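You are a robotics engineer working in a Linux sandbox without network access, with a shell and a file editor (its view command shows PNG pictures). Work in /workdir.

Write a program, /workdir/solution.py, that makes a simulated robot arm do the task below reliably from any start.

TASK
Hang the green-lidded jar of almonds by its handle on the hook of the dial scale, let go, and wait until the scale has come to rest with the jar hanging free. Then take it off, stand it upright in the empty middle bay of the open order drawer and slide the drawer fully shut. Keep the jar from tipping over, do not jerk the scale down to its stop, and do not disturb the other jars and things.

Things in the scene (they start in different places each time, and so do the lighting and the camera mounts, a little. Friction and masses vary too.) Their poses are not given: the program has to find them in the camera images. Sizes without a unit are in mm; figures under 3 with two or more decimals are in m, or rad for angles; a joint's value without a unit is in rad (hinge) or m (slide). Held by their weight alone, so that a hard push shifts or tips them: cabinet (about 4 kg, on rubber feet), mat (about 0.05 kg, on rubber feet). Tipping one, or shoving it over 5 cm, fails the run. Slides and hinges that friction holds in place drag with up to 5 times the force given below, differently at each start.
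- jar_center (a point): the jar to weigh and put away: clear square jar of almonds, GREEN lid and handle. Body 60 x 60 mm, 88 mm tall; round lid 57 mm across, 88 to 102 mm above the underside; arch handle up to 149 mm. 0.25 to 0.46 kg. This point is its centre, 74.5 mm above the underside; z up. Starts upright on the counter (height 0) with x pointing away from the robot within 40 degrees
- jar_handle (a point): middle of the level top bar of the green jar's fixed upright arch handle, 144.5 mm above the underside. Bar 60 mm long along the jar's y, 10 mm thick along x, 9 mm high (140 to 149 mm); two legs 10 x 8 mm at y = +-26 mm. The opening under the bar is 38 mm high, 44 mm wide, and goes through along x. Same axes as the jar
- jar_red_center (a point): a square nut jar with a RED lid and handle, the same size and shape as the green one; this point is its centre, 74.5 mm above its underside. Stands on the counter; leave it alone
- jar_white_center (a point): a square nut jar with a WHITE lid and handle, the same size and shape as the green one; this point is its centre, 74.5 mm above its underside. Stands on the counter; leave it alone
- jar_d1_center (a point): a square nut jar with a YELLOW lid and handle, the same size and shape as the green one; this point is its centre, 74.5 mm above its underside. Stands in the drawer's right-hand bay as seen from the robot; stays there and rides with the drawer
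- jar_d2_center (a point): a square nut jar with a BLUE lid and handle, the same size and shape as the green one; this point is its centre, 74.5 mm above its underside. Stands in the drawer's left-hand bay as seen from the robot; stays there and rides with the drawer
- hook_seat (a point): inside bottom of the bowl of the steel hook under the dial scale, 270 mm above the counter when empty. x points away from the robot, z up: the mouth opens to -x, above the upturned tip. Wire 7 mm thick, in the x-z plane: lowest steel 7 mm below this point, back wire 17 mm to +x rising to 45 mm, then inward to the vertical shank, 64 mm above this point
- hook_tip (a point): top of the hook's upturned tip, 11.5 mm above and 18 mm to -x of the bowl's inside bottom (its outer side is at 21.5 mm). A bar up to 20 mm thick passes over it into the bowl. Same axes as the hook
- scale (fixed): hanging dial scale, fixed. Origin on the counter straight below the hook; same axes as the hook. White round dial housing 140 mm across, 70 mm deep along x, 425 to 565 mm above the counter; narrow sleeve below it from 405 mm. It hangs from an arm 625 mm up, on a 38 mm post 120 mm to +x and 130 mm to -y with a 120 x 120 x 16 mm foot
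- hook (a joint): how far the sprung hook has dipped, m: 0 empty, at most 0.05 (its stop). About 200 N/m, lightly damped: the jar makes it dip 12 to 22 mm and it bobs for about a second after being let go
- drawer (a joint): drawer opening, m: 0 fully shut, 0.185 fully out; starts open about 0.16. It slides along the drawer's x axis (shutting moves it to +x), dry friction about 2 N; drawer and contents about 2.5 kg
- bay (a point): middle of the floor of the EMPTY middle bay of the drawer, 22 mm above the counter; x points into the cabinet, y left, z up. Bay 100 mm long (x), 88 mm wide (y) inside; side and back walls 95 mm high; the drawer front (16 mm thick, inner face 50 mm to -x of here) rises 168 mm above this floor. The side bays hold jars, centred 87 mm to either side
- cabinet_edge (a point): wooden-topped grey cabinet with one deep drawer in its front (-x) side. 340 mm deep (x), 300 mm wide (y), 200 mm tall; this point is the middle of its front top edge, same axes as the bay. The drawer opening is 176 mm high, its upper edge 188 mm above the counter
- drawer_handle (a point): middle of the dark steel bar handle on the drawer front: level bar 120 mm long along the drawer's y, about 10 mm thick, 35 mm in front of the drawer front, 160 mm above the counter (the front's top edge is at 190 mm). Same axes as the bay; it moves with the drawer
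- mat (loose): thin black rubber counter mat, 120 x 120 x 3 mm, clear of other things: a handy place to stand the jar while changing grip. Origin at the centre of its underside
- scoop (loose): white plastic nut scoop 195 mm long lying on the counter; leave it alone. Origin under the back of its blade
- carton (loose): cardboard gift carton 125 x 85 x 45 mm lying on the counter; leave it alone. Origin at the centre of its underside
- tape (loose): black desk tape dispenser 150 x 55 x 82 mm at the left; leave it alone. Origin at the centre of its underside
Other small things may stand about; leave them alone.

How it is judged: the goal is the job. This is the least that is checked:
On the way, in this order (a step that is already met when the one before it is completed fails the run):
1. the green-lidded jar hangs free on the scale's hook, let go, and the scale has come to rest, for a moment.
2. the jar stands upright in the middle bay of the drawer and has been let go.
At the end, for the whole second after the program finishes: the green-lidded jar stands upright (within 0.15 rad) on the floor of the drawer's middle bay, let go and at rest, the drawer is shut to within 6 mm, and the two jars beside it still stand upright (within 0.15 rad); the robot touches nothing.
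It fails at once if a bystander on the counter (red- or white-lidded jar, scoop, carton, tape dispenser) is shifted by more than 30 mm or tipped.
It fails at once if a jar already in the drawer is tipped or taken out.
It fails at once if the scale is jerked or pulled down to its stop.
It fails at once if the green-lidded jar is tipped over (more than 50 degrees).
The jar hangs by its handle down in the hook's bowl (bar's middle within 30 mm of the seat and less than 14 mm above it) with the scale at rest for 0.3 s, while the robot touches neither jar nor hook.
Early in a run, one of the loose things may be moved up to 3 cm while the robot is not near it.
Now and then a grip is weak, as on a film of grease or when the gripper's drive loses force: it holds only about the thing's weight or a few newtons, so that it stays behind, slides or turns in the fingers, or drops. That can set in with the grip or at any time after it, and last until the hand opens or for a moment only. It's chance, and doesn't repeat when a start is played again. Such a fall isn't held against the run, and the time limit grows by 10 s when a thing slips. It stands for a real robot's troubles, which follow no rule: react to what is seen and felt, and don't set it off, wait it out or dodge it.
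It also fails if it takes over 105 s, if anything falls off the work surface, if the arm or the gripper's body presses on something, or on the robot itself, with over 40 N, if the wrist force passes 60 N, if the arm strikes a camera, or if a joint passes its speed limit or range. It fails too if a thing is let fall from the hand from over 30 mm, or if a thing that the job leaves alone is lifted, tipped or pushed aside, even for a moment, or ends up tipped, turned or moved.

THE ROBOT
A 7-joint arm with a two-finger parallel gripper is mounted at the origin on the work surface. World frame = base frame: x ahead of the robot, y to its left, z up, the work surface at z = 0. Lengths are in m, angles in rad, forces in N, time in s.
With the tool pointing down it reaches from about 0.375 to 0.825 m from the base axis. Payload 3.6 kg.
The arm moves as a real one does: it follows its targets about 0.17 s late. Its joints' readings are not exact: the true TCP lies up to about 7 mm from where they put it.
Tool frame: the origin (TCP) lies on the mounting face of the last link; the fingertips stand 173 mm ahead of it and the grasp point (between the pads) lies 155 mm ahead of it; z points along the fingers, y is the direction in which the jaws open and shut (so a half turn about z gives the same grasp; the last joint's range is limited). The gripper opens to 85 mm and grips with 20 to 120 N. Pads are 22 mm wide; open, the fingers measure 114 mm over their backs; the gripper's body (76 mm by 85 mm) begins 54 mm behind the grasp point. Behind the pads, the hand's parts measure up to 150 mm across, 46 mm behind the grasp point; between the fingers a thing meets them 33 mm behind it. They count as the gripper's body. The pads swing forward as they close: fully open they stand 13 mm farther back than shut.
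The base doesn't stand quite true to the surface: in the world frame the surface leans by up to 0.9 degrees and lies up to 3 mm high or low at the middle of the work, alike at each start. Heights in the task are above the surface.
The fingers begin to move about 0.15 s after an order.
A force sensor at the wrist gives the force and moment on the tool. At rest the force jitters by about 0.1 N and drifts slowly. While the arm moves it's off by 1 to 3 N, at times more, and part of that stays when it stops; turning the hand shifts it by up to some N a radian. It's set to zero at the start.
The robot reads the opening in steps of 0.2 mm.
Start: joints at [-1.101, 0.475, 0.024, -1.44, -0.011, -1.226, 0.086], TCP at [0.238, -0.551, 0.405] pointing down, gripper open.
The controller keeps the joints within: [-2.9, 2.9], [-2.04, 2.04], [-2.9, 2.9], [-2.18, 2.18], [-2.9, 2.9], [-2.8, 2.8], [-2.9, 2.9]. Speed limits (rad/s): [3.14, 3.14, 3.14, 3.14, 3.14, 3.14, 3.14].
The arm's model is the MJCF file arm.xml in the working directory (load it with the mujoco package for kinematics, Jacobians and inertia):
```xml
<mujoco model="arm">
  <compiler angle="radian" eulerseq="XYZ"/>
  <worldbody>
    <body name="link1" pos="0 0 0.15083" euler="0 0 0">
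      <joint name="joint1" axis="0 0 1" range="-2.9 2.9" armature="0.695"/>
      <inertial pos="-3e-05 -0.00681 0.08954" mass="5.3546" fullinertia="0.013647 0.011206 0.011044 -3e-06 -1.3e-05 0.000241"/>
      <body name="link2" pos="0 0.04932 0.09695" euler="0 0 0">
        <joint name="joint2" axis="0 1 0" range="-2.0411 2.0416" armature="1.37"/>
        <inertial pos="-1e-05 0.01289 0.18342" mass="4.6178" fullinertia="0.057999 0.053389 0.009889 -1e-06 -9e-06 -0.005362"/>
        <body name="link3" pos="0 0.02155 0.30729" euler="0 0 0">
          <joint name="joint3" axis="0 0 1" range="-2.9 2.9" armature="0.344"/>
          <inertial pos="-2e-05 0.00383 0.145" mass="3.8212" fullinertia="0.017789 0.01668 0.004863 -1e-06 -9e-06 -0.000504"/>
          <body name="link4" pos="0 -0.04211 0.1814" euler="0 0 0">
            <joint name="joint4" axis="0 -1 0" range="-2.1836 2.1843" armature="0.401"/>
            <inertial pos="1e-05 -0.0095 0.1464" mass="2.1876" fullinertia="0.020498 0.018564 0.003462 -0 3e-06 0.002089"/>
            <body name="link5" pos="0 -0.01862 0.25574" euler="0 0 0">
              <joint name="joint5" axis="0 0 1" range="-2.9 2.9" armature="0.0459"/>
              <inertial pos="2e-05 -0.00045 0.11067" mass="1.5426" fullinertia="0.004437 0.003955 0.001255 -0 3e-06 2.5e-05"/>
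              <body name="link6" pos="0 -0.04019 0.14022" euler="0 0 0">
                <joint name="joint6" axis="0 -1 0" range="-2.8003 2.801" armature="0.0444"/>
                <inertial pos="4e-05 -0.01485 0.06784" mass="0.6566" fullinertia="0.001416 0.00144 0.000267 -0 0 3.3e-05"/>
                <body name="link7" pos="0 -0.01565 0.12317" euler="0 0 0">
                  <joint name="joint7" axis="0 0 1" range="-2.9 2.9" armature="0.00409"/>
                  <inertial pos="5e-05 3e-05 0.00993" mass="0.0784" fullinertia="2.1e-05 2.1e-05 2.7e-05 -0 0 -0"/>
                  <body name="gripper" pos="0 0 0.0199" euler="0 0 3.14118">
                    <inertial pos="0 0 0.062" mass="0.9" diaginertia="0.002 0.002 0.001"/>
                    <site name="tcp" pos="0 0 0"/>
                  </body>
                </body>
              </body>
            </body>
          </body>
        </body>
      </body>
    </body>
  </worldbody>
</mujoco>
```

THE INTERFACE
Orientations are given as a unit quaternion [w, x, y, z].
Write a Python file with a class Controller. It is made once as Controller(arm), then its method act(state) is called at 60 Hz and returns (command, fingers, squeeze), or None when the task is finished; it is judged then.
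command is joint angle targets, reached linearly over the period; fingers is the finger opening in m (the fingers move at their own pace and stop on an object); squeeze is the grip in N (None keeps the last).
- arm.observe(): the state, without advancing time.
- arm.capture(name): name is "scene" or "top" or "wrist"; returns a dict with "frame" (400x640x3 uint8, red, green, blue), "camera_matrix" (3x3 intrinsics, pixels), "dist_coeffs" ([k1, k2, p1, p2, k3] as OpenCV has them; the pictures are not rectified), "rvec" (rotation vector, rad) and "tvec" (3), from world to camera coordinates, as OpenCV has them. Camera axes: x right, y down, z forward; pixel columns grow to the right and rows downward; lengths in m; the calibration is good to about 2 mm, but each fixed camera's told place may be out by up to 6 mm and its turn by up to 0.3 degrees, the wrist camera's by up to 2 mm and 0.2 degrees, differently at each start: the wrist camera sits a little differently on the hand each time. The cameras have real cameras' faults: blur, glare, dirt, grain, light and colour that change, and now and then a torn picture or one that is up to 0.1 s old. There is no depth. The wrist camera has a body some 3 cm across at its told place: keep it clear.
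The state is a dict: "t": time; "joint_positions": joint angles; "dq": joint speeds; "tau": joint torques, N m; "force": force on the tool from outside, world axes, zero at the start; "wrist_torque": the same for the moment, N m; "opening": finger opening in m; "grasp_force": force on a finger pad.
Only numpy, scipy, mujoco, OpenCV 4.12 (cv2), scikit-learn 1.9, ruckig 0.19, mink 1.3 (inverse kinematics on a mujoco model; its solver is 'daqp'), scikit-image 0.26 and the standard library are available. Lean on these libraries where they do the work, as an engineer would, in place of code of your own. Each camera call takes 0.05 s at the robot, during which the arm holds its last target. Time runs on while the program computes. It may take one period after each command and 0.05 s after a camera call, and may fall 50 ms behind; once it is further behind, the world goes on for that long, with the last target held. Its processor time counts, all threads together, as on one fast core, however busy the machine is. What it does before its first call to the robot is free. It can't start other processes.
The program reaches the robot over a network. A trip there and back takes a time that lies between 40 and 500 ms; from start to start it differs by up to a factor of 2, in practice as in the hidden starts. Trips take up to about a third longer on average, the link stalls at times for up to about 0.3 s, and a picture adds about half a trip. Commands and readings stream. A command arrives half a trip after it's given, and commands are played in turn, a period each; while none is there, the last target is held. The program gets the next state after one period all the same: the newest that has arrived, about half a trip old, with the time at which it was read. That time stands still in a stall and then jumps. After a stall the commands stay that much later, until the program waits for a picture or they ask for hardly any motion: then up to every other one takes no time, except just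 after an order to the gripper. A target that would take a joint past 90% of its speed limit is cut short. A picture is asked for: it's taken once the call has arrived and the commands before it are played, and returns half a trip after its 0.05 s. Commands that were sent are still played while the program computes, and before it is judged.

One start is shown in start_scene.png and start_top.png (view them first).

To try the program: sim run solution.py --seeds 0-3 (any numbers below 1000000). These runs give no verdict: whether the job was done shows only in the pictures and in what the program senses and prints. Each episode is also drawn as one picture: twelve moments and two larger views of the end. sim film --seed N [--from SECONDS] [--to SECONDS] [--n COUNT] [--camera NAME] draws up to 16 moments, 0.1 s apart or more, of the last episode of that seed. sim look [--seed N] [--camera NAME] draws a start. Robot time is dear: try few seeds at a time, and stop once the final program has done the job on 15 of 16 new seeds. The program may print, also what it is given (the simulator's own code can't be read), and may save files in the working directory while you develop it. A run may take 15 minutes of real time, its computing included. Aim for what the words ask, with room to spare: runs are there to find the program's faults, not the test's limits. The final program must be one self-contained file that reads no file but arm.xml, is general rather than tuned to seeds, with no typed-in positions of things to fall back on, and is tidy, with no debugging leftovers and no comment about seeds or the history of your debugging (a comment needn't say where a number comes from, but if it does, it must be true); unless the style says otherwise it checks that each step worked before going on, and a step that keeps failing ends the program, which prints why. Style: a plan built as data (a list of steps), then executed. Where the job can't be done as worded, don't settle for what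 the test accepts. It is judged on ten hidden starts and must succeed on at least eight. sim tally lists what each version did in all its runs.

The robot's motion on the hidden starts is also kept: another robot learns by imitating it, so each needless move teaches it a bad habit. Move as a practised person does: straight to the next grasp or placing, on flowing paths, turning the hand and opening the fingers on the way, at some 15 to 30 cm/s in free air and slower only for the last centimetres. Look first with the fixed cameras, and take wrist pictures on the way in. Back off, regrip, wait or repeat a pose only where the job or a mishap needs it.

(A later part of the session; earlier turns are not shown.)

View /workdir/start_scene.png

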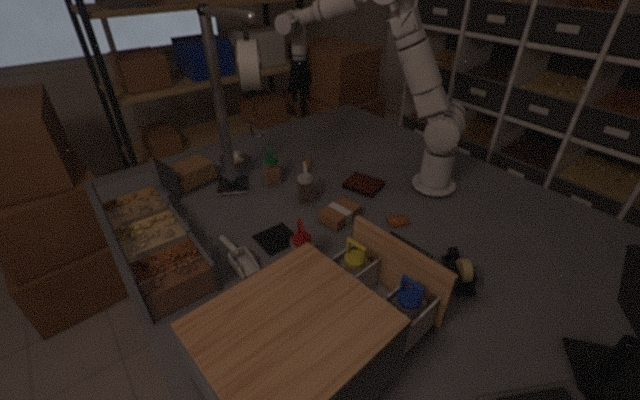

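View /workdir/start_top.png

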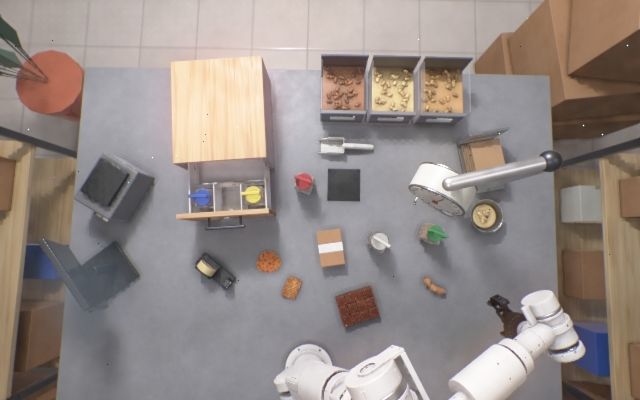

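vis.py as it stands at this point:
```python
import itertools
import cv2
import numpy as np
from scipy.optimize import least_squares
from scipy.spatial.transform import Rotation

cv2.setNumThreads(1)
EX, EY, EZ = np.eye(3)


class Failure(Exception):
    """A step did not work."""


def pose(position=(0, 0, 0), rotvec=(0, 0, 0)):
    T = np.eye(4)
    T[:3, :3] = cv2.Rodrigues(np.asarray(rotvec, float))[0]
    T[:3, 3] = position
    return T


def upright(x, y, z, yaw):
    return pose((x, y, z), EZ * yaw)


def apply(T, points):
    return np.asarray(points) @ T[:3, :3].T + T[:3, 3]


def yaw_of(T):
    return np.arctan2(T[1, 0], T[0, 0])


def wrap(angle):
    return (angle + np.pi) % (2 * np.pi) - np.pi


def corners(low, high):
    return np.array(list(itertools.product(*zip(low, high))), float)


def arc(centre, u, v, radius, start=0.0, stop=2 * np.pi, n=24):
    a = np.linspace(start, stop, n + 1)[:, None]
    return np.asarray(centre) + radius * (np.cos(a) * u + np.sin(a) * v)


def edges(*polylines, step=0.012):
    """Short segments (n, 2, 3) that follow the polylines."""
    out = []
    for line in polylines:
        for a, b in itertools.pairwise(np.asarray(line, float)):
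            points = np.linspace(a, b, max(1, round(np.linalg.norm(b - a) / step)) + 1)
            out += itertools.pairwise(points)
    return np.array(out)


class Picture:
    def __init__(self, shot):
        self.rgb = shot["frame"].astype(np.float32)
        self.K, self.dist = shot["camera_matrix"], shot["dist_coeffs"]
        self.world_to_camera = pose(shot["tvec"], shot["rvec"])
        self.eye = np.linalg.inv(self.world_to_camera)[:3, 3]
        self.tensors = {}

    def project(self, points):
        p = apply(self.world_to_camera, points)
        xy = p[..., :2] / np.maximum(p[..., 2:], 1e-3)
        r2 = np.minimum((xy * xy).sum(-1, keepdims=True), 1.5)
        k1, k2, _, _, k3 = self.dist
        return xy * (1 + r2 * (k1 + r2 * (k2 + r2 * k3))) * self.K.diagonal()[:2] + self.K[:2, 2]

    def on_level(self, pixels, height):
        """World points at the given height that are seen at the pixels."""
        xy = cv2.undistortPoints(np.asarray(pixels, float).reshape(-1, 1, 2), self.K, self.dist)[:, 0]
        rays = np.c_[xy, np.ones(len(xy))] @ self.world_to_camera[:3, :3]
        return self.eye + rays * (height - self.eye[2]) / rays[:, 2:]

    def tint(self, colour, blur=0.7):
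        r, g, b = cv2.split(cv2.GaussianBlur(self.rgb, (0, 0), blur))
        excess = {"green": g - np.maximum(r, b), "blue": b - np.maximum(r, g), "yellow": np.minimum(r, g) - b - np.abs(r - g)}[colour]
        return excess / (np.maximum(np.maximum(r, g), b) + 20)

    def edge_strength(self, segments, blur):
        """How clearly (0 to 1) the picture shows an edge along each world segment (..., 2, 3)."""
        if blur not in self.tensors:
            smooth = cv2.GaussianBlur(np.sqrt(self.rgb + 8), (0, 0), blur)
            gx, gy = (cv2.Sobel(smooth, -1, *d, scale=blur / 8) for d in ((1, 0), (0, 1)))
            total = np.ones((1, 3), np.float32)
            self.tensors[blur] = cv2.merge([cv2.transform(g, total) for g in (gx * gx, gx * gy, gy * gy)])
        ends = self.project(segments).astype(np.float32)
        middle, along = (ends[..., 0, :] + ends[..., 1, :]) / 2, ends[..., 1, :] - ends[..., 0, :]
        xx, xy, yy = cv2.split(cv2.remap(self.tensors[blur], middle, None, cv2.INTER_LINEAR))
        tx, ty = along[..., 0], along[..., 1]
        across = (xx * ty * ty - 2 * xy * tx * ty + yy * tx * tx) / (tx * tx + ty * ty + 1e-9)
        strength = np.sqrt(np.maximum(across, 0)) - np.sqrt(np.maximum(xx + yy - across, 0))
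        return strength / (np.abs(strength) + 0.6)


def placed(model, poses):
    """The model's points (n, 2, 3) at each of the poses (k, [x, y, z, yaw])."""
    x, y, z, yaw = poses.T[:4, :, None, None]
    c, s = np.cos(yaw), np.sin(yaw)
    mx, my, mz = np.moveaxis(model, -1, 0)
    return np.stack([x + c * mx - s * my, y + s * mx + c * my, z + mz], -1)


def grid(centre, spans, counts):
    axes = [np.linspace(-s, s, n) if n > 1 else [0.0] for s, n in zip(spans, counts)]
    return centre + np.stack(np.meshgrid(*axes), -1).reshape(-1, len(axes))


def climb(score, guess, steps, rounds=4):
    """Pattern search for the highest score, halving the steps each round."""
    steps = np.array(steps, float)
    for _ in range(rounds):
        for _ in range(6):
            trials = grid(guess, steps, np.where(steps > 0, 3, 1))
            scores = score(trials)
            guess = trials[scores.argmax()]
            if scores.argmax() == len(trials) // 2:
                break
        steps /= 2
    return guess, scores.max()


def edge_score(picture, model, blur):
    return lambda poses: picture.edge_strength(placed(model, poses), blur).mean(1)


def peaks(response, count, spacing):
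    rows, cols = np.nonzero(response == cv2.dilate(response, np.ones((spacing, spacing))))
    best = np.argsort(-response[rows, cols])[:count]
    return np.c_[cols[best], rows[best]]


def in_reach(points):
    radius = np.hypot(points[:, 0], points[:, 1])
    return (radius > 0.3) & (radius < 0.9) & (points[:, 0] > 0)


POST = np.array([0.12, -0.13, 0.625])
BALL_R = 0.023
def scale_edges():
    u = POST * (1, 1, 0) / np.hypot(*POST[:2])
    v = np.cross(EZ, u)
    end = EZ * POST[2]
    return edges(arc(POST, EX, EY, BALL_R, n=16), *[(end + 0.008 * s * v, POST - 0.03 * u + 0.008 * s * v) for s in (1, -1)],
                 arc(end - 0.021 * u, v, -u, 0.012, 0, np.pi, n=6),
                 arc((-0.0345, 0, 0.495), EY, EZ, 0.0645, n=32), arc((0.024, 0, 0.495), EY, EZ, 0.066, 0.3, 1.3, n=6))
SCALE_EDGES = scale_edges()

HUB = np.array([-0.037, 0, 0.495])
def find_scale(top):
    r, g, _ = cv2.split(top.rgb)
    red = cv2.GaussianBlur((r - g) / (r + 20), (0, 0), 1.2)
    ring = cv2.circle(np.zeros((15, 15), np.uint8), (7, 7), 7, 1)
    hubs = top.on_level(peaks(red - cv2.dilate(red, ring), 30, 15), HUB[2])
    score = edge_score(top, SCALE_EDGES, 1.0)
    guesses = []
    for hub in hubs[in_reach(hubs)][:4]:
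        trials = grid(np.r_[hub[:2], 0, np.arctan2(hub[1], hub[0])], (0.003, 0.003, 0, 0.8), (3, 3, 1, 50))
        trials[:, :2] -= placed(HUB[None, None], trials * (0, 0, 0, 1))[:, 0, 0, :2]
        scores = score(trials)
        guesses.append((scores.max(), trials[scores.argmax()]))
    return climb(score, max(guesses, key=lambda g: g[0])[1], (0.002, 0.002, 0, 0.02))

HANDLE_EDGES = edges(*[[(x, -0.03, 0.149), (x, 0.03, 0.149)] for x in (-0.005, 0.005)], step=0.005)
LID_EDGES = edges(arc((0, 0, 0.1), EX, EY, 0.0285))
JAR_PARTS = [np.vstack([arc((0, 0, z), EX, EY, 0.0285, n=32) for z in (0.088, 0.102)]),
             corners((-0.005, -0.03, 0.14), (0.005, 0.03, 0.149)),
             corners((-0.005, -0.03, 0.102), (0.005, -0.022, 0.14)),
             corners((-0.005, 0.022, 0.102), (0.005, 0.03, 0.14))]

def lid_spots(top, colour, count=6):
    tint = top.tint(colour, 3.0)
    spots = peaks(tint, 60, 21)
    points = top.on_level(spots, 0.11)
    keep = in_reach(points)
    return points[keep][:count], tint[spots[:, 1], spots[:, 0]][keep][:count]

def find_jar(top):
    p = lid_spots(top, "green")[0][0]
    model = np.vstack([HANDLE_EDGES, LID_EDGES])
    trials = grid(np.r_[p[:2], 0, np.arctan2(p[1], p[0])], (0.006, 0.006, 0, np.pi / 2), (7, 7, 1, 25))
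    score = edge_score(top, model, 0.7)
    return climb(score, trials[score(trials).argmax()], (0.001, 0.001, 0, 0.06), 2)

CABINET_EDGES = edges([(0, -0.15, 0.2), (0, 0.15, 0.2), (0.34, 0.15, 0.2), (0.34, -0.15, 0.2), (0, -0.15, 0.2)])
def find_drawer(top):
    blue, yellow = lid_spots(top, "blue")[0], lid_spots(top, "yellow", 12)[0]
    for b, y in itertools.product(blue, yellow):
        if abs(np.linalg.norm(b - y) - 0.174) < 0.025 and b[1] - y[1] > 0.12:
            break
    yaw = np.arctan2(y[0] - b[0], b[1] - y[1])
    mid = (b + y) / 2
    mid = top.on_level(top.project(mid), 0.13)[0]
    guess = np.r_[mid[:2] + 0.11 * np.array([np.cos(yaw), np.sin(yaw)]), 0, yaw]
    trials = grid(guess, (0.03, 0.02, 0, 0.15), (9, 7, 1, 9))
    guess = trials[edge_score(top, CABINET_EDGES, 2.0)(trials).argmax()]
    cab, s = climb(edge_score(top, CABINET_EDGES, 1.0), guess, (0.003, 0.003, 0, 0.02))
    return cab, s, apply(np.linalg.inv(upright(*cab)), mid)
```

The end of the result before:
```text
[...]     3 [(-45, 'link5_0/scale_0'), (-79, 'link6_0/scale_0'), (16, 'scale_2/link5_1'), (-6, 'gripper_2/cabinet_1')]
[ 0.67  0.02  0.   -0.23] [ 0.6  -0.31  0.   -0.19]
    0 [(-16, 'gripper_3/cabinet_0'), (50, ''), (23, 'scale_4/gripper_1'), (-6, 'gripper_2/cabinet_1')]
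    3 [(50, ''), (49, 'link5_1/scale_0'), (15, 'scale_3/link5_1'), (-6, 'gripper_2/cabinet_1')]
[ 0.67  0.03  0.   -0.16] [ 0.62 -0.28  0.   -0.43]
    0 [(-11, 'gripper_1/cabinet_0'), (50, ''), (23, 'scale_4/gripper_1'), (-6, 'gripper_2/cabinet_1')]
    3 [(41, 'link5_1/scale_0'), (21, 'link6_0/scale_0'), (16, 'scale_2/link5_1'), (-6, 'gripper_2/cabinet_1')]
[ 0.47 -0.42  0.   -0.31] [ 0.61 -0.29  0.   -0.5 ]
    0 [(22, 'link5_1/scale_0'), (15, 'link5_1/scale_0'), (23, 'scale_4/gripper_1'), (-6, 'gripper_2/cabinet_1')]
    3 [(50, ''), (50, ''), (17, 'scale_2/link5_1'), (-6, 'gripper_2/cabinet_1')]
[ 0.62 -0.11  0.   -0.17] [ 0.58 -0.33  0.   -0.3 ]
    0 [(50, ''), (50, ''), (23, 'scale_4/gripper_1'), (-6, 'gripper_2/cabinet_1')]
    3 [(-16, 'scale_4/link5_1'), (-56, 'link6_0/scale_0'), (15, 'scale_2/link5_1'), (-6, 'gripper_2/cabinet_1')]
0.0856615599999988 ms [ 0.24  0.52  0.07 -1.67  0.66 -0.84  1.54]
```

```bash
cd /workdir; cat > part_motion.py <<'E'

# ---------------------------------------------------------------- arm model and paths

BOX, CYLINDER, CAPSULE = mujoco.mjtGeom.mjGEOM_BOX, mujoco.mjtGeom.mjGEOM_CYLINDER, mujoco.mjtGeom.mjGEOM_CAPSULE
ROBOT_SHAPES = {
    "link4": [(CAPSULE, 0.052, (0, -0.02, 0), (0, -0.02, 0.23))],
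    "link5": [(CAPSULE, 0.04, (0, 0, 0), (0, 0, 0.14)), (CYLINDER, 0.042, (0, -0.085, 0.14), (0, 0.06, 0.14))],
    "link6": [(CYLINDER, 0.038, (0, -0.016, 0), (0, -0.016, 0.143))],
    "gripper": [(CYLINDER, 0.04, (0, 0, 0), (0, 0, 0.06)),
                (BOX, (-0.038, -0.043, 0.04), (0.038, 0.043, 0.101)),
                (BOX, (-0.015, -0.068, 0.06), (0.015, 0.068, 0.095)),
                (BOX, (-0.015, -0.045, 0.095), (0.015, 0.045, 0.125)),
                (BOX, (-0.011, -0.03, 0.125), (0.011, 0.03, 0.173)),
                (CAPSULE, 0.02, (0.076, -0.025, 0.03), (0.03, -0.025, 0.01))],
}
JAR_SHAPES = [(BOX, (-0.03, -0.03, 0), (0.03, 0.03, 0.102))]
OBSTACLE_SHAPES = {
    "scale": [(CYLINDER, 0.07, (-0.035, 0, 0.495), (0.035, 0, 0.495)),
              (CAPSULE, 0.012, (0, 0, 0.417), (0, 0, 0.625)),
              (CAPSULE, 0.004, (0, 0, 0.33), (0, 0, 0.41)),
              (BOX, (-0.022, -0.004, 0.263), (0.021, 0.004, 0.33)),
              (CAPSULE, 0.013, (-0.015, 0.015, 0.625), POST),
              (CAPSULE, 0.022, POST * (1, 1, 0), POST)],
    "cabinet": [(BOX, (0, -0.15, 0), (0.34, 0.15, 0.2))],
    "drawer": [(BOX, (-0.066, -0.15, 0), (-0.05, 0.15, 0.19)),
               (BOX, (-0.05, -0.135, 0), (0.11, 0.135, 0.117)),
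               (BOX, (-0.03, -0.117, 0), (0.03, -0.057, 0.171)),
               (BOX, (-0.03, 0.057, 0), (0.03, 0.117, 0.171))],
}
FLIP = np.diag([1.0, -1.0, -1.0])


def to_coords(T):
    """A hand pose as [x, y, z, heading, tilt, lean]; paths are interpolated in these."""
    heading, tilt, lean = Rotation.from_matrix(T[:3, :3] @ FLIP).as_euler("ZYX")
    bearing = np.arctan2(T[1, 3], T[0, 3])
    return np.r_[T[:3, 3], bearing + wrap(heading - bearing), tilt, lean]


def to_poses(coords):
    T = np.tile(np.eye(4), (len(coords), 1, 1))
    T[:, :3, :3] = Rotation.from_euler("ZYX", coords[:, 3:]).as_matrix() @ FLIP
    T[:, :3, 3] = coords[:, :3]
    return T


def distances(coords):
    """Lengths of a path's pieces, turning counted as travel."""
    return np.linalg.norm(np.diff(coords, axis=0) * (1, 1, 1, 0.15, 0.15, 0.15), axis=1)


def timed(start, legs):
    """One hand pose per period along the legs [(coords, speed)], corners and speed changes blended."""
    points, times = np.array([start]), np.zeros(1)
    for coords, speed in legs:
        piece = np.vstack([points[-1], coords])
        times = np.r_[times, times[-1] + np.cumsum(distances(piece)) / speed]
        points = np.vstack([points, piece[1:]])
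    window = np.hanning(BLEND_TICKS + 2)[1:-1]
    ticks = np.arange(1 - BLEND_TICKS, times[-1] * RATE + BLEND_TICKS) / RATE
    columns = [np.convolve(np.interp(ticks, times, c), window / window.sum(), "valid") for c in points.T]
    return to_poses(np.transpose(columns))


class Kinematics:
    """The arm with rough shapes for itself and what it must keep clear of."""

    def __init__(self):
        spec = mujoco.MjSpec.from_file("arm.xml")
        spec.body("gripper").add_site(name="grasp", pos=(0, 0, GRASP_AHEAD))
        for name, shapes in ROBOT_SHAPES.items():
            self.add_shapes(spec.body(name), shapes, contype=1, conaffinity=0, margin=ROOM)
        in_tool = pose(EZ * GRASP_AHEAD) @ np.linalg.inv(GRIP)
        held = spec.body("gripper").add_body(name="held", pos=in_tool[:3, 3], quat=self.quat(in_tool))
        self.add_shapes(held, JAR_SHAPES, contype=2, conaffinity=0, margin=ROOM)
        for name, shapes in OBSTACLE_SHAPES.items():
            self.add_shapes(spec.worldbody.add_body(name=name, mocap=True), shapes, contype=0, conaffinity=3)
        self.model = spec.compile()
        self.data = mujoco.MjData(self.model)
        self.configuration = mink.Configuration(self.model)
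        self.reach_task = mink.FrameTask("grasp", "site", position_cost=1.0, orientation_cost=0.3)
        self.elbow_task = mink.PostureTask(self.model, cost=[0, 0, 0.01, 0, 0, 0, 0])
        self.elbow_task.set_target(np.zeros(7))
        self.limits = [mink.ConfigurationLimit(self.model, min_distance_from_limits=0.04)]

    @staticmethod
    def quat(T):
        return Rotation.from_matrix(T[:3, :3]).as_quat(scalar_first=True)

    @staticmethod
    def add_shapes(body, shapes, **options):
        for kind, *size in shapes:
            if kind == BOX:
                low, high = np.array(size)
                body.add_geom(type=kind, pos=(low + high) / 2, size=(high - low) / 2, **options)
            else:
                body.add_geom(type=kind, size=(size[0], 0, 0), fromto=np.r_[size[1], size[2]], **options)

    def put(self, name, T):
        index = self.model.body(name).mocapid[0]
        self.data.mocap_pos[index], self.data.mocap_quat[index] = T[:3, 3], self.quat(T)

    def hand(self, q):
        self.configuration.update(q)
        return self.configuration.get_transform_frame_to_world("grasp", "site").as_matrix()

    def solve(self, T, q, iterations=2):
        self.configuration.update(q)
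        self.reach_task.set_target(mink.SE3.from_matrix(T))
        for _ in range(iterations):
            step = mink.solve_ik(self.configuration, [self.reach_task, self.elbow_task], 1.0, "daqp", damping=2e-4, limits=self.limits)
            self.configuration.integrate_inplace(step, 1.0)
        return self.configuration.q

    def clearances(self, coords, q, carrying):
        """For each pose in turn: the room left around the robot (at most ROOM, negative if out of reach), and its joints."""
        for T in to_poses(coords):
            q = self.solve(T, q)
            if np.linalg.norm(self.reach_task.compute_error(self.configuration)[:3]) > 0.004:
                yield -ROOM, q
                continue
            self.data.qpos[:] = q
            mujoco.mj_kinematics(self.model, self.data)
            mujoco.mj_collision(self.model, self.data)
            contacts = self.data.contact
            counted = carrying | (self.model.geom_contype[contacts.geom].max(1, initial=0) != 2)
            yield contacts.dist[counted].min(initial=ROOM), q

    def route(self, q, start, goal, leave, arrive, carrying):
        """The shortest roomy curve between two hand coords, leaving and arriving along the given vectors.

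        Returns its points, its cost (length plus a penalty for close passes) and its least clearance."""
        line = np.linspace(start, goal, 4)[1:3]
        inward = -line[:, :3] * (1, 1, 0) / np.hypot(line[:, 0], line[:, 1])[:, None]
        curves = []
        for pull, rise in itertools.product((0, 0.03, 0.06, 0.1, 0.14, 0.19), (0, 0.04, 0.09)):
            ends = np.array([start[:3] + leave, goal[:3] - arrive])
            middle = np.linspace(*ends, 4)[1:3] + pull * inward + rise * EZ
            points = np.vstack([start[:3], ends[0], middle, ends[1], goal[:3]])
            curve = BSpline([0, 0, 0, 0, 1 / 3, 2 / 3, 1, 1, 1, 1], points, 3)(np.linspace(0, 1, 61))
            travelled = np.r_[0, np.cumsum(np.linalg.norm(np.diff(curve, axis=0), axis=1))]
            share = travelled / max(travelled[-1], 1e-6)
            curves.append((travelled[-1], np.c_[curve, start[3:] + np.outer(share, goal[3:] - start[3:])]))
        best = (None, np.inf, -ROOM)
        for cost, curve in sorted(curves, key=lambda c: c[0]):
            least = ROOM
            for room, _ in self.clearances(curve[3::3], q, carrying):
                cost += 100 * (ROOM - room) ** 2
                least = min(least, room)
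                if cost > best[1]:
                    break
            else:
                best = (curve, cost, least)
        return best
E
cat > part_consts.py <<'E'
import mink, mujoco
from scipy.interpolate import BSpline
RATE=60; BLEND_TICKS=22; ROOM=0.03; GRASP_AHEAD=0.155
TILT=np.radians(32)
GRIP=np.eye(4); GRIP[:3,:3]=np.c_[(0,np.cos(TILT),-np.sin(TILT)),EX,(0,-np.sin(TILT),-np.cos(TILT))];GRIP[:3,3]=(0,.031,.138)
E
cat > part_explore.py <<'E'
import pickle,time
class Controller:
    def __init__(s,arm):
        s.arm=arm;s.k=Kinematics();s.g=s.run();s.f=.085;s.log=[];s.pics=[]
    def act(s,st):
        s.st=st;c=next(s.g,None)
        if c is None: pickle.dump((s.log,s.pics,s.info),open('data/e_%s.pkl'%s.tag,'wb'))
        else: s.log.append((st,c))
        return c
    def hold(s,t):
        for _ in range(int(t*60)):yield s.q,s.f,80
    def move(s,legs):
        for T in timed(s.c,legs):
            s.q=s.k.solve(T,s.q);yield s.q,s.f,80
        s.c=np.atleast_2d(legs[-1][0])[-1]
    def snap(s,n,cam='wrist'):
        yield from s.hold(.3)
        c=s.arm.capture(cam);st=s.arm.observe();s.pics.append((n,c,st));H=s.k.hand(st['joint_positions'])
        print(n,round(st['t'],2),((H[:3,3]-s.c[:3])*1000).round(1),st['force'].round(2),st['wrist_torque'].round(3),st['opening'],st['grasp_force'])
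    def go(s,T,leave,arrive,carry):
        t=time.process_time();cv,cost,least=s.k.route(s.q,s.c,to_coords(T),leave,arrive,carry);print('route',cost,least,time.process_time()-t)
        assert least>.005
        yield from s.move([(cv,.25)])
    def run(s):
        s.q=s.st['joint_positions'];s.c=to_coords(s.k.hand(s.q))
        top=Picture(s.arm.capture('top'));S=upright(*find_scale(top)[0]);J=upright(*find_jar(top)[0]);C=upright(*find_drawer(top)[0]);B=C@pose((-.108,0,0))
        s.info=(S,J,C)
        s.k.put('scale',S);s.k.put('cabinet',C);s.k.put('drawer',B)
        side=0 if -.2<J[1,3]<-.05 else np.pi;s.tag=str(int(side))
        F=upright(0,0,0,side);G=J@F@GRIP;s.f=.05
        yield from s.go(G@pose(-.08*EZ),0*EZ,.03*G[:3,2],False);yield from s.snap('pre')
        yield from s.move([(to_coords(G@pose(-.04*EZ)),.1)]);yield from s.snap('pre2')
        yield from s.move([(to_coords(G),.08)]);yield from s.snap('at')
        s.f=0;yield from s.hold(.7);yield from s.snap('closed')
        yield from s.move([(to_coords(pose(.1*EZ)@G),.15)]);yield from s.snap('lifted')
        for i,p in enumerate([(-.12,0,.19),(-.085,0,.17),(-.06,0,.157)]):
            yield from s.go(S@pose(p)@F@GRIP,.08*EZ*(i==0),S[:3,0]*.02,True);yield from s.snap('hook%d'%i)
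        yield from s.snap('scene','scene')
        yield from s.go(B@pose((0,0,.21))@F@GRIP,-.05*S[:3,0]+.03*EZ,0*EZ,True);yield from s.snap('bay')
        yield from s.move([(to_coords(B@pose((.006,0,.14))@F@GRIP),.1)]);yield from s.snap('bay2')
E
cat vis.py part_consts.py part_motion.py part_explore.py > explore.py; sim run explore.py --seeds 1-2
```

```text
seed 1: stopped at 11.11 s: the program stopped with an error, or used up its computing time (11.11 s, 0.08 s of it while the program computed)
  peaks (forces smoothed over 0.04 s; joint_speed as a share of its limit): {'wrist_N': 58.91, 'joint_speed': 0.29}
  printed:
    Traceback (most recent call last):
      File "/workdir/explore.py", line 366, in act
        s.st=st;c=next(s.g,None)
                  ~~~~^^^^^^^^^^
      File "/workdir/explore.py", line 397, in run
        yield from s.go(S@pose(p)@F@GRIP,.08*EZ*(i==0),S[:3,0]*.02,True);yield from s.snap('hook%d'%i)
        ^^^^^^^^^^^^^^^^^^^^^^^^^^^^^^^^^^^^^^^^^^^^^^^^^^^^^^^^^^^^^^^^
      File "/workdir/explore.py", line 382, in go
        assert least>.005
               ^^^^^^^^^^
    AssertionError
    route 0.2183272082748766 0.03 0.011909659000000072
    pre 2.32 [ 0.2 -0.2  0.4] [-0.94 -0.1  -0.45] [-0.327  0.18  -0.004] 0.050050000000000004 0.0
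    pre2 3.67 [-0.1 -0.1  0.1] [-1.03 -0.04 -0.45] [-0.319  0.188 -0.017] 0.050050000000000004 0.0
    at 5.12 [-1.3 -3.8  6.3] [-5.99 -2.98 38.05] [ 1.895 -1.9    0.151] 0.050050000000000004 17.40377627313137
    closed 6.39 [ 1.6 -7.2 10.1] [-3.04 -9.63 57.39] [ 2.842 -2.767 -0.357] -0.0 26.507531851530075
    lifted 8.01 [ 0.3  0.3 -0.3] [-0.88 -0.42 -0.27] [-0.325  0.195 -0.013] 0.0 0.0
    route 0.2354054704062636 0.03 0.009548086999999983
    hook0 9.9 [-0.4 -0.5  0.9] [-1.32 -0.45 -0.29] [-0.317  0.221 -0.004] 0.0 0.0
    route 0.050663210991833706 0.02261847818896339 0.012017288999999876
    hook1 11.03 [0.3 0.3 0.1] [-0.84 -0.11 -0.3 ] [-0.32   0.203 -0.01 ] 0.0 0.0
    route 0.8671574714696039 -0.05783259138142044 0.08190795299999998
seed 2: stopped at 12.79 s: the program stopped with an error, or used up its computing time (12.79 s, 0.11 s of it while the program computed)
  peaks (forces smoothed over 0.04 s; joint_speed as a share of its limit): {'wrist_N': 5.08, 'joint_speed': 0.31}
  printed:
    Traceback (most recent call last):
      File "/workdir/explore.py", line 366, in act
        s.st=st;c=next(s.g,None)
                  ~~~~^^^^^^^^^^
      File "/workdir/explore.py", line 397, in run
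        yield from s.go(S@pose(p)@F@GRIP,.08*EZ*(i==0),S[:3,0]*.02,True);yield from s.snap('hook%d'%i)
        ^^^^^^^^^^^^^^^^^^^^^^^^^^^^^^^^^^^^^^^^^^^^^^^^^^^^^^^^^^^^^^^^
      File "/workdir/explore.py", line 382, in go
        assert least>.005
               ^^^^^^^^^^
    AssertionError
    route 0.7120551689695722 0.03 0.031996723999999976
    pre 4.27 [-0.2  0.3  0.4] [-0.5   0.06  0.1 ] [ 0.287 -0.15   0.001] 0.050050000000000004 0.0
    pre2 5.52 [-0.3 -3.5  0.2] [-1.03  0.12  0.27] [ 0.264 -0.156  0.01 ] 0.050050000000000004 0.0
    at 6.88 [-0.1 -1.9  0.9] [-0.51 -0.07  0.25] [ 0.289 -0.135  0.011] 0.050050000000000004 0.0
    closed 8.06 [0.3 1.5 0. ] [-0.88 -0.11 -0.03] [ 0.332 -0.065 -0.   ] 0.008316 79.47116754949093
    lifted 9.58 [-0.1  0.1 -0.4] [-0.59  0.02 -3.64] [ 0.624 -0.335  0.01 ] 0.008316 78.96819658577442
    route 0.30932489756142617 0.03 0.00961667799999999
    hook0 11.71 [1.1 1.9 0.7] [-0.62 -0.28 -3.46] [ 0.703 -0.115  0.001] 0.008316 79.01245705783367
    route 0.05066241935339229 0.02261877751923322 0.014471110999999981
    hook1 12.75 [ 0.3 -0.   0.1] [-0.55 -0.04 -3.76] [ 0.704 -0.161  0.041] 0.008316 78.98639291524887
    route 0.8671561326193975 -0.05783257457364272 0.085470567
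seed 1 drawn, picture: /workdir/pics/film_18_1.png
seed 2 drawn, picture: /workdir/pics/film_18_2.png
2 run
```

View /workdir/pics/film_18_1.png

```bash
cd /workdir; cat > t5.py <<'E'
from explore import *
k=Kinematics();S=upright(.61,-.31,0,-.3);k.put('scale',S);k.put('cabinet',upright(2,0,0,0));k.put('drawer',upright(2,0,0,0))
q=np.array([-.6,.5,0,-1.4,0,-1.2,1.])
for x in np.arange(-.09,-.05,.004):
    T=S@pose((x,0,.157))@upright(0,0,0,np.pi)@GRIP;q=k.solve(T,q,20)
    r=next(k.clearances(to_coords(T)[None],q,True))[0];c=k.data.contact
    print(round(x,3),r,c.geom[c.dist.argmin()] if len(c.dist) else '')
print(mujoco.__version__)
E
python t5.py
```

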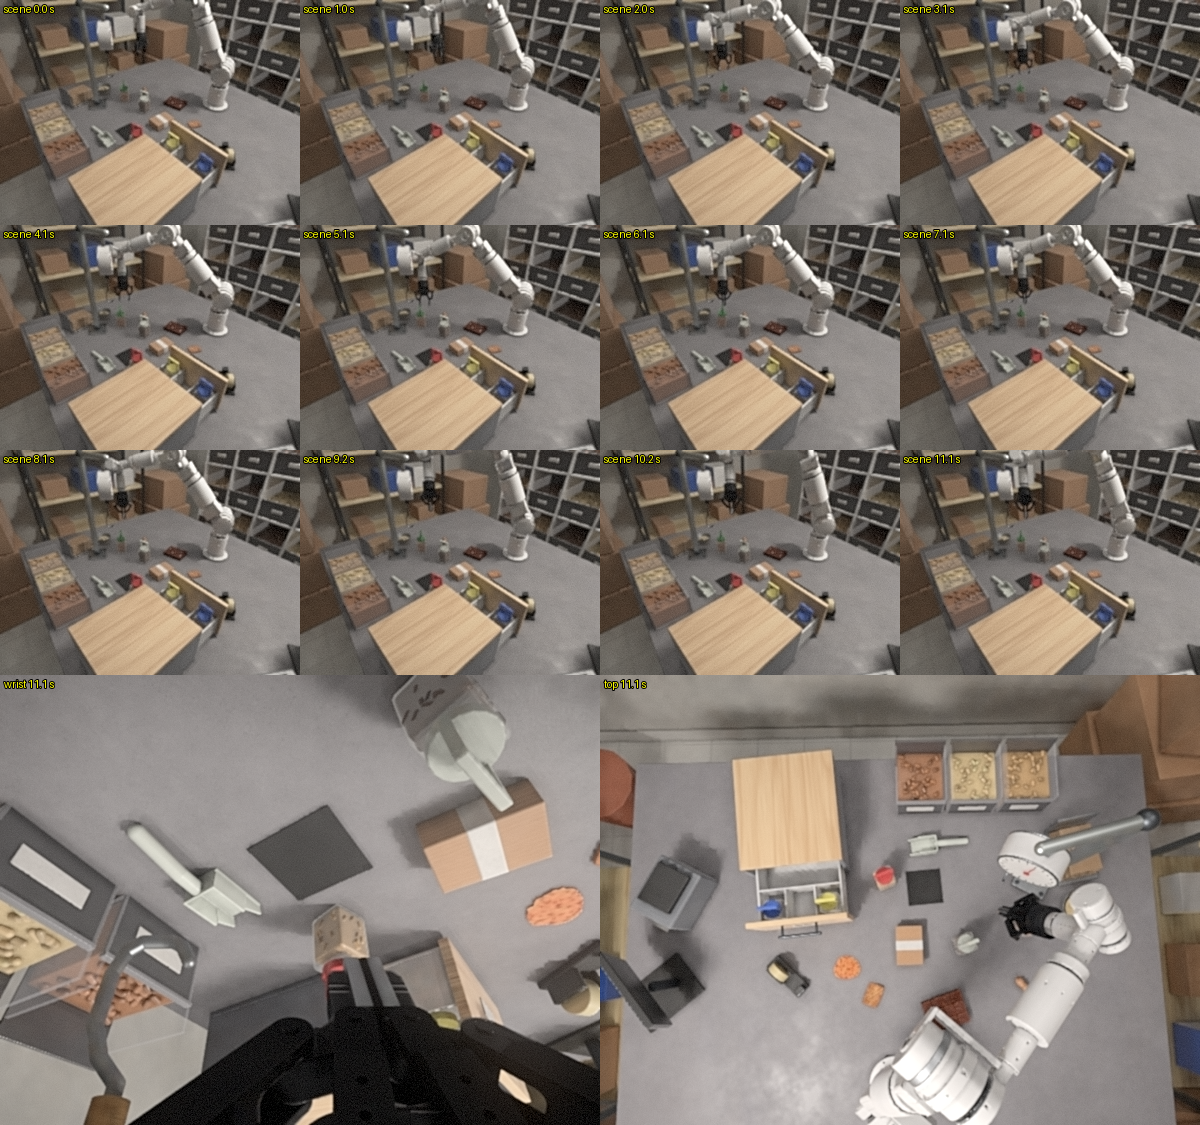

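```text
-0.09 0.03 
-0.086 0.03 
-0.082 0.03 
-0.078 0.026000000661703423 [10 14]
-0.074 0.022000000675053883 [10 14]
-0.07 0.018000000689424412 [10 14]
-0.066 0.014000000704880123 [10 14]
-0.062 0.010000000800486367 [ 8 14]
-0.058 -0.05607628237458139 [ 8 14]
-0.054 -0.05261700713424432 [ 8 14]
3.10.0
```

```bash
cd /workdir; python - <<'E'
s=open('part_motion.py').read()
s=s.replace('''    @staticmethod
    def add_shapes(body, shapes, **options):
        for kind, *size in shapes:
            if kind == BOX:
                low, high = np.array(size)
                body.add_geom(type=kind, pos=(low + high) / 2, size=(high - low) / 2, **options)
''','''    @staticmethod
    def add_shapes(spec, body, shapes, **options):
        for kind, *size in shapes:
            if kind == BOX:  # as a mesh, since the box-box collider gives false distances inside a margin
                mesh = spec.add_mesh(name=f"box{len(spec.meshes)}", uservert=corners(*size).ravel())
                body.add_geom(type=mujoco.mjtGeom.mjGEOM_MESH, meshname=mesh.name, **options)
''').replace('self.add_shapes(','self.add_shapes(spec, ')
open('part_motion.py','w').write(s)
s=open('part_explore.py').read()
s=s.replace("yield from s.snap('pre')\n","yield from s.snap('pre')\n        J2,e=fit_jar(Picture(s.pics[-1][1]),J@F,(.03,.03,.005,.01,.01,.3));print(e,J[:3,3],J2[:3,3],yaw_of(J@F),yaw_of(J2));G=upright(*J2[:3,3],yaw_of(J2))@GRIP\n")
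s=s.replace("assert least>.005","assert least>.004")
open('part_explore.py','w').write(s)
E
cat >> vis.py <<'E'


def green_outline(picture, near):
    """Subpixel outline points of the green blob nearest the world point."""
    tint = picture.tint("green")
    count, labels, stats, centres = cv2.connectedComponentsWithStats((tint > 0.08).astype(np.uint8))
    big = [i for i in range(1, count) if stats[i, cv2.CC_STAT_AREA] > 60]
    blob = np.isin(labels, big)
    level = 0.5 * np.median(tint[blob])
    tint = np.where(cv2.dilate(blob.astype(np.uint8), np.ones((7, 7))), tint, 0)
    outline = np.vstack(find_contours(tint, level))[:, ::-1]
    return outline[:: max(1, len(outline) // 250)]


def outside(picture, T, pixels):
    """Signed pixel distances from the silhouette of the lid and handle of a jar at T."""
    result = np.inf
    for part in JAR_PARTS:
        points = picture.project(apply(T, part))
        hull = points[cv2.convexHull(points.astype(np.float32), returnPoints=False)[:, 0]]
        sides = np.roll(hull, -1, 0) - hull
        normals = sides[:, ::-1] * (1, -1) / np.linalg.norm(sides, axis=1, keepdims=True)
        result = np.minimum(result, (pixels @ normals.T - (hull * normals).sum(1)).max(1))
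    return result


def fit_jar(picture, guess, spread):
    outline = green_outline(picture, guess[:3, 3])
    pivot = pose(0.12 * EZ)
    at = lambda x: guess @ pivot @ pose(*np.split(x * spread, 2)) @ np.linalg.inv(pivot)
    x = np.zeros(6)
    for scale in (20, 3, 1):
        x = least_squares(lambda x: np.r_[outside(picture, at(x), outline), 2 * x], x, loss="cauchy", f_scale=scale, max_nfev=15, ftol=1e-3).x
    return at(x), np.mean(np.abs(outside(picture, at(x), outline)) < 1.5)
E
sed -i 's/^from scipy.spatial.transform import Rotation/&\nfrom skimage.measure import find_contours/' vis.py
cat vis.py part_consts.py part_motion.py part_explore.py > explore.py; python t5.py | tail -4; sim run explore.py --seeds 1-2
```

```text
-0.062 0.010770934780499081 [10 14]
-0.058 0.007211400801385739 [10 14]
-0.054 0.004472616650280682 [10 14]
3.10.0
seed 1: ran (19.35 s, 0.12 s of it while the program computed)
  peaks (forces smoothed over 0.04 s; joint_speed as a share of its limit): {'wrist_N': 43.22, 'joint_speed': 0.4}
  printed:
    route 0.2183272082748766 0.03 0.012002060000000037
    pre 2.3 [ 0.2 -0.2  0.4] [-0.81 -0.18 -0.62] [-0.314  0.2   -0.007] 0.050050000000000004 0.0
    0.9645569620253165 [ 0.46923435 -0.41181795  0.        ] [ 0.48355431 -0.41572313 -0.01404281] 2.683069840255311 2.678755512835748
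    pre2 3.88 [-0.1 -0.1  0.1] [-0.83  0.21 -0.68] [-0.325  0.185  0.009] 0.050050000000000004 0.0
    at 5.32 [ 0.6  0.6 -0. ] [-1.24 -0.36  0.08] [-0.322  0.194 -0.012] 0.050050000000000004 0.0
    closed 6.6 [-0.1 -0.1 -0.2] [-1.51 -0.17 -0.83] [-0.299  0.365  0.03 ] 0.008932 75.7296126591973
    lifted 8.22 [-0.2 -0.1 -0.3] [-0.82 -0.21 -4.09] [-0.677  0.394 -0.009] 0.008932 75.38541918620467
    route 0.2403468127687992 0.03 0.008000165999999975
    hook0 10.12 [-0.  -0.2  0.5] [-1.15 -0.33 -3.79] [-0.663  0.428 -0.006] 0.008932 75.28599974059034
    route 0.05066321052476829 0.022618478584579358 0.010484858000000097
    hook1 11.26 [0.2 0.2 0.1] [-0.88 -0.21 -3.93] [-0.663  0.442 -0.011] 0.008932 75.41193506272975
    route 0.13802538086329028 0.008945088161981838 0.014351411000000036
    hook2 12.34 [ 0.1 -0.   0.1] [-1.04 -0.44 -3.99] [-0.666  0.421 -0.019] 0.008932 75.40935648372397
    scene 12.92 [0. 0. 0.] [-1.31 -0.26 -3.52] [-0.66   0.441 -0.002] 0.008932 75.39831045200117
    route 0.6304755172045273 0.017863767964653988 0.02722106999999996
    bay 16.32 [-1.2 -0.6  0.1] [-0.54 -0.03 -3.8 ] [-0.78   0.009 -0.001] 0.008932 75.31074978236575
    bay2 17.98 [ 0.2 -0.1  0.1] [-0.55 -0.14 -3.81] [-0.779 -0.011 -0.007] 0.008932 75.46327882970218
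seed 2: ran (20.73 s, 0.09 s of it while the program computed)
  peaks (forces smoothed over 0.04 s; joint_speed as a share of its limit): {'wrist_N': 5.19, 'joint_speed': 0.25}
  printed:
    route 0.7120551689695722 0.03 0.027997571
    pre 4.26 [-0.2  0.2  0.4] [-0.56 -0.14  0.16] [ 0.278 -0.141  0.007] 0.050050000000000004 0.0
    0.8826291079812206 [ 0.64563884 -0.10384769  0.        ] [ 0.65366605 -0.09497953 -0.01135791] -0.52190795604314 -0.48646034250485176
    pre2 5.58 [ 0.  -0.2  0.2] [-1.08  0.28  0.33] [ 0.296 -0.138  0.003] 0.050050000000000004 0.0
    at 6.93 [-0.  -0.7  0.2] [-0.53  0.01  0.1 ] [ 0.294 -0.127  0.012] 0.050050000000000004 0.0
    closed 8.12 [0.2 0.2 0.2] [-0.46  0.77  2.16] [ 0.221 -0.004  0.013] 0.00847 78.15457463264465
    lifted 9.63 [-0.1  0.3 -0.4] [-0.61 -0.43 -3.31] [ 0.552 -0.333  0.027] 0.00847 77.73538827896118
    route 0.3220770941954409 0.03 0.010021048000000032
    hook0 11.79 [1.  1.6 0.8] [-0.5  -0.01 -3.16] [ 0.686 -0.105  0.014] 0.008316 80.31044661998749
    route 0.050662418887549465 0.02261877792324696 0.009406776999999922
    hook1 12.82 [0.3 0.  0.1] [-0.91 -0.07 -3.37] [ 0.712 -0.124  0.011] 0.008316 80.28665006160736
    route 0.1380235575795574 0.008945176861372924 0.015525502000000024
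    hook2 13.81 [0.1 0.  0.1] [-0.67  0.31 -3.62] [ 0.723 -0.126  0.013] 0.008316 80.29283165931702
    scene 14.29 [0. 0. 0.] [-0.49  0.   -4.07] [ 0.74  -0.107  0.005] 0.008316 80.29293894767761
    route 0.6449505573781158 0.025949318330595605 0.01519228100000003
    bay 17.73 [ 0.1 -0.8  0.7] [-0.82 -0.04 -3.72] [ 0.727 -0.037  0.012] 0.008316 80.28969347476959
    bay2 19.39 [ 0.1 -0.3  0.2] [-0.7   0.29 -3.59] [ 0.722 -0.036  0.012] 0.008316 80.29252052307129
seed 1 drawn, picture: /workdir/pics/film_20_1.png
seed 2 drawn, picture: /workdir/pics/film_20_2.png
2 run
```

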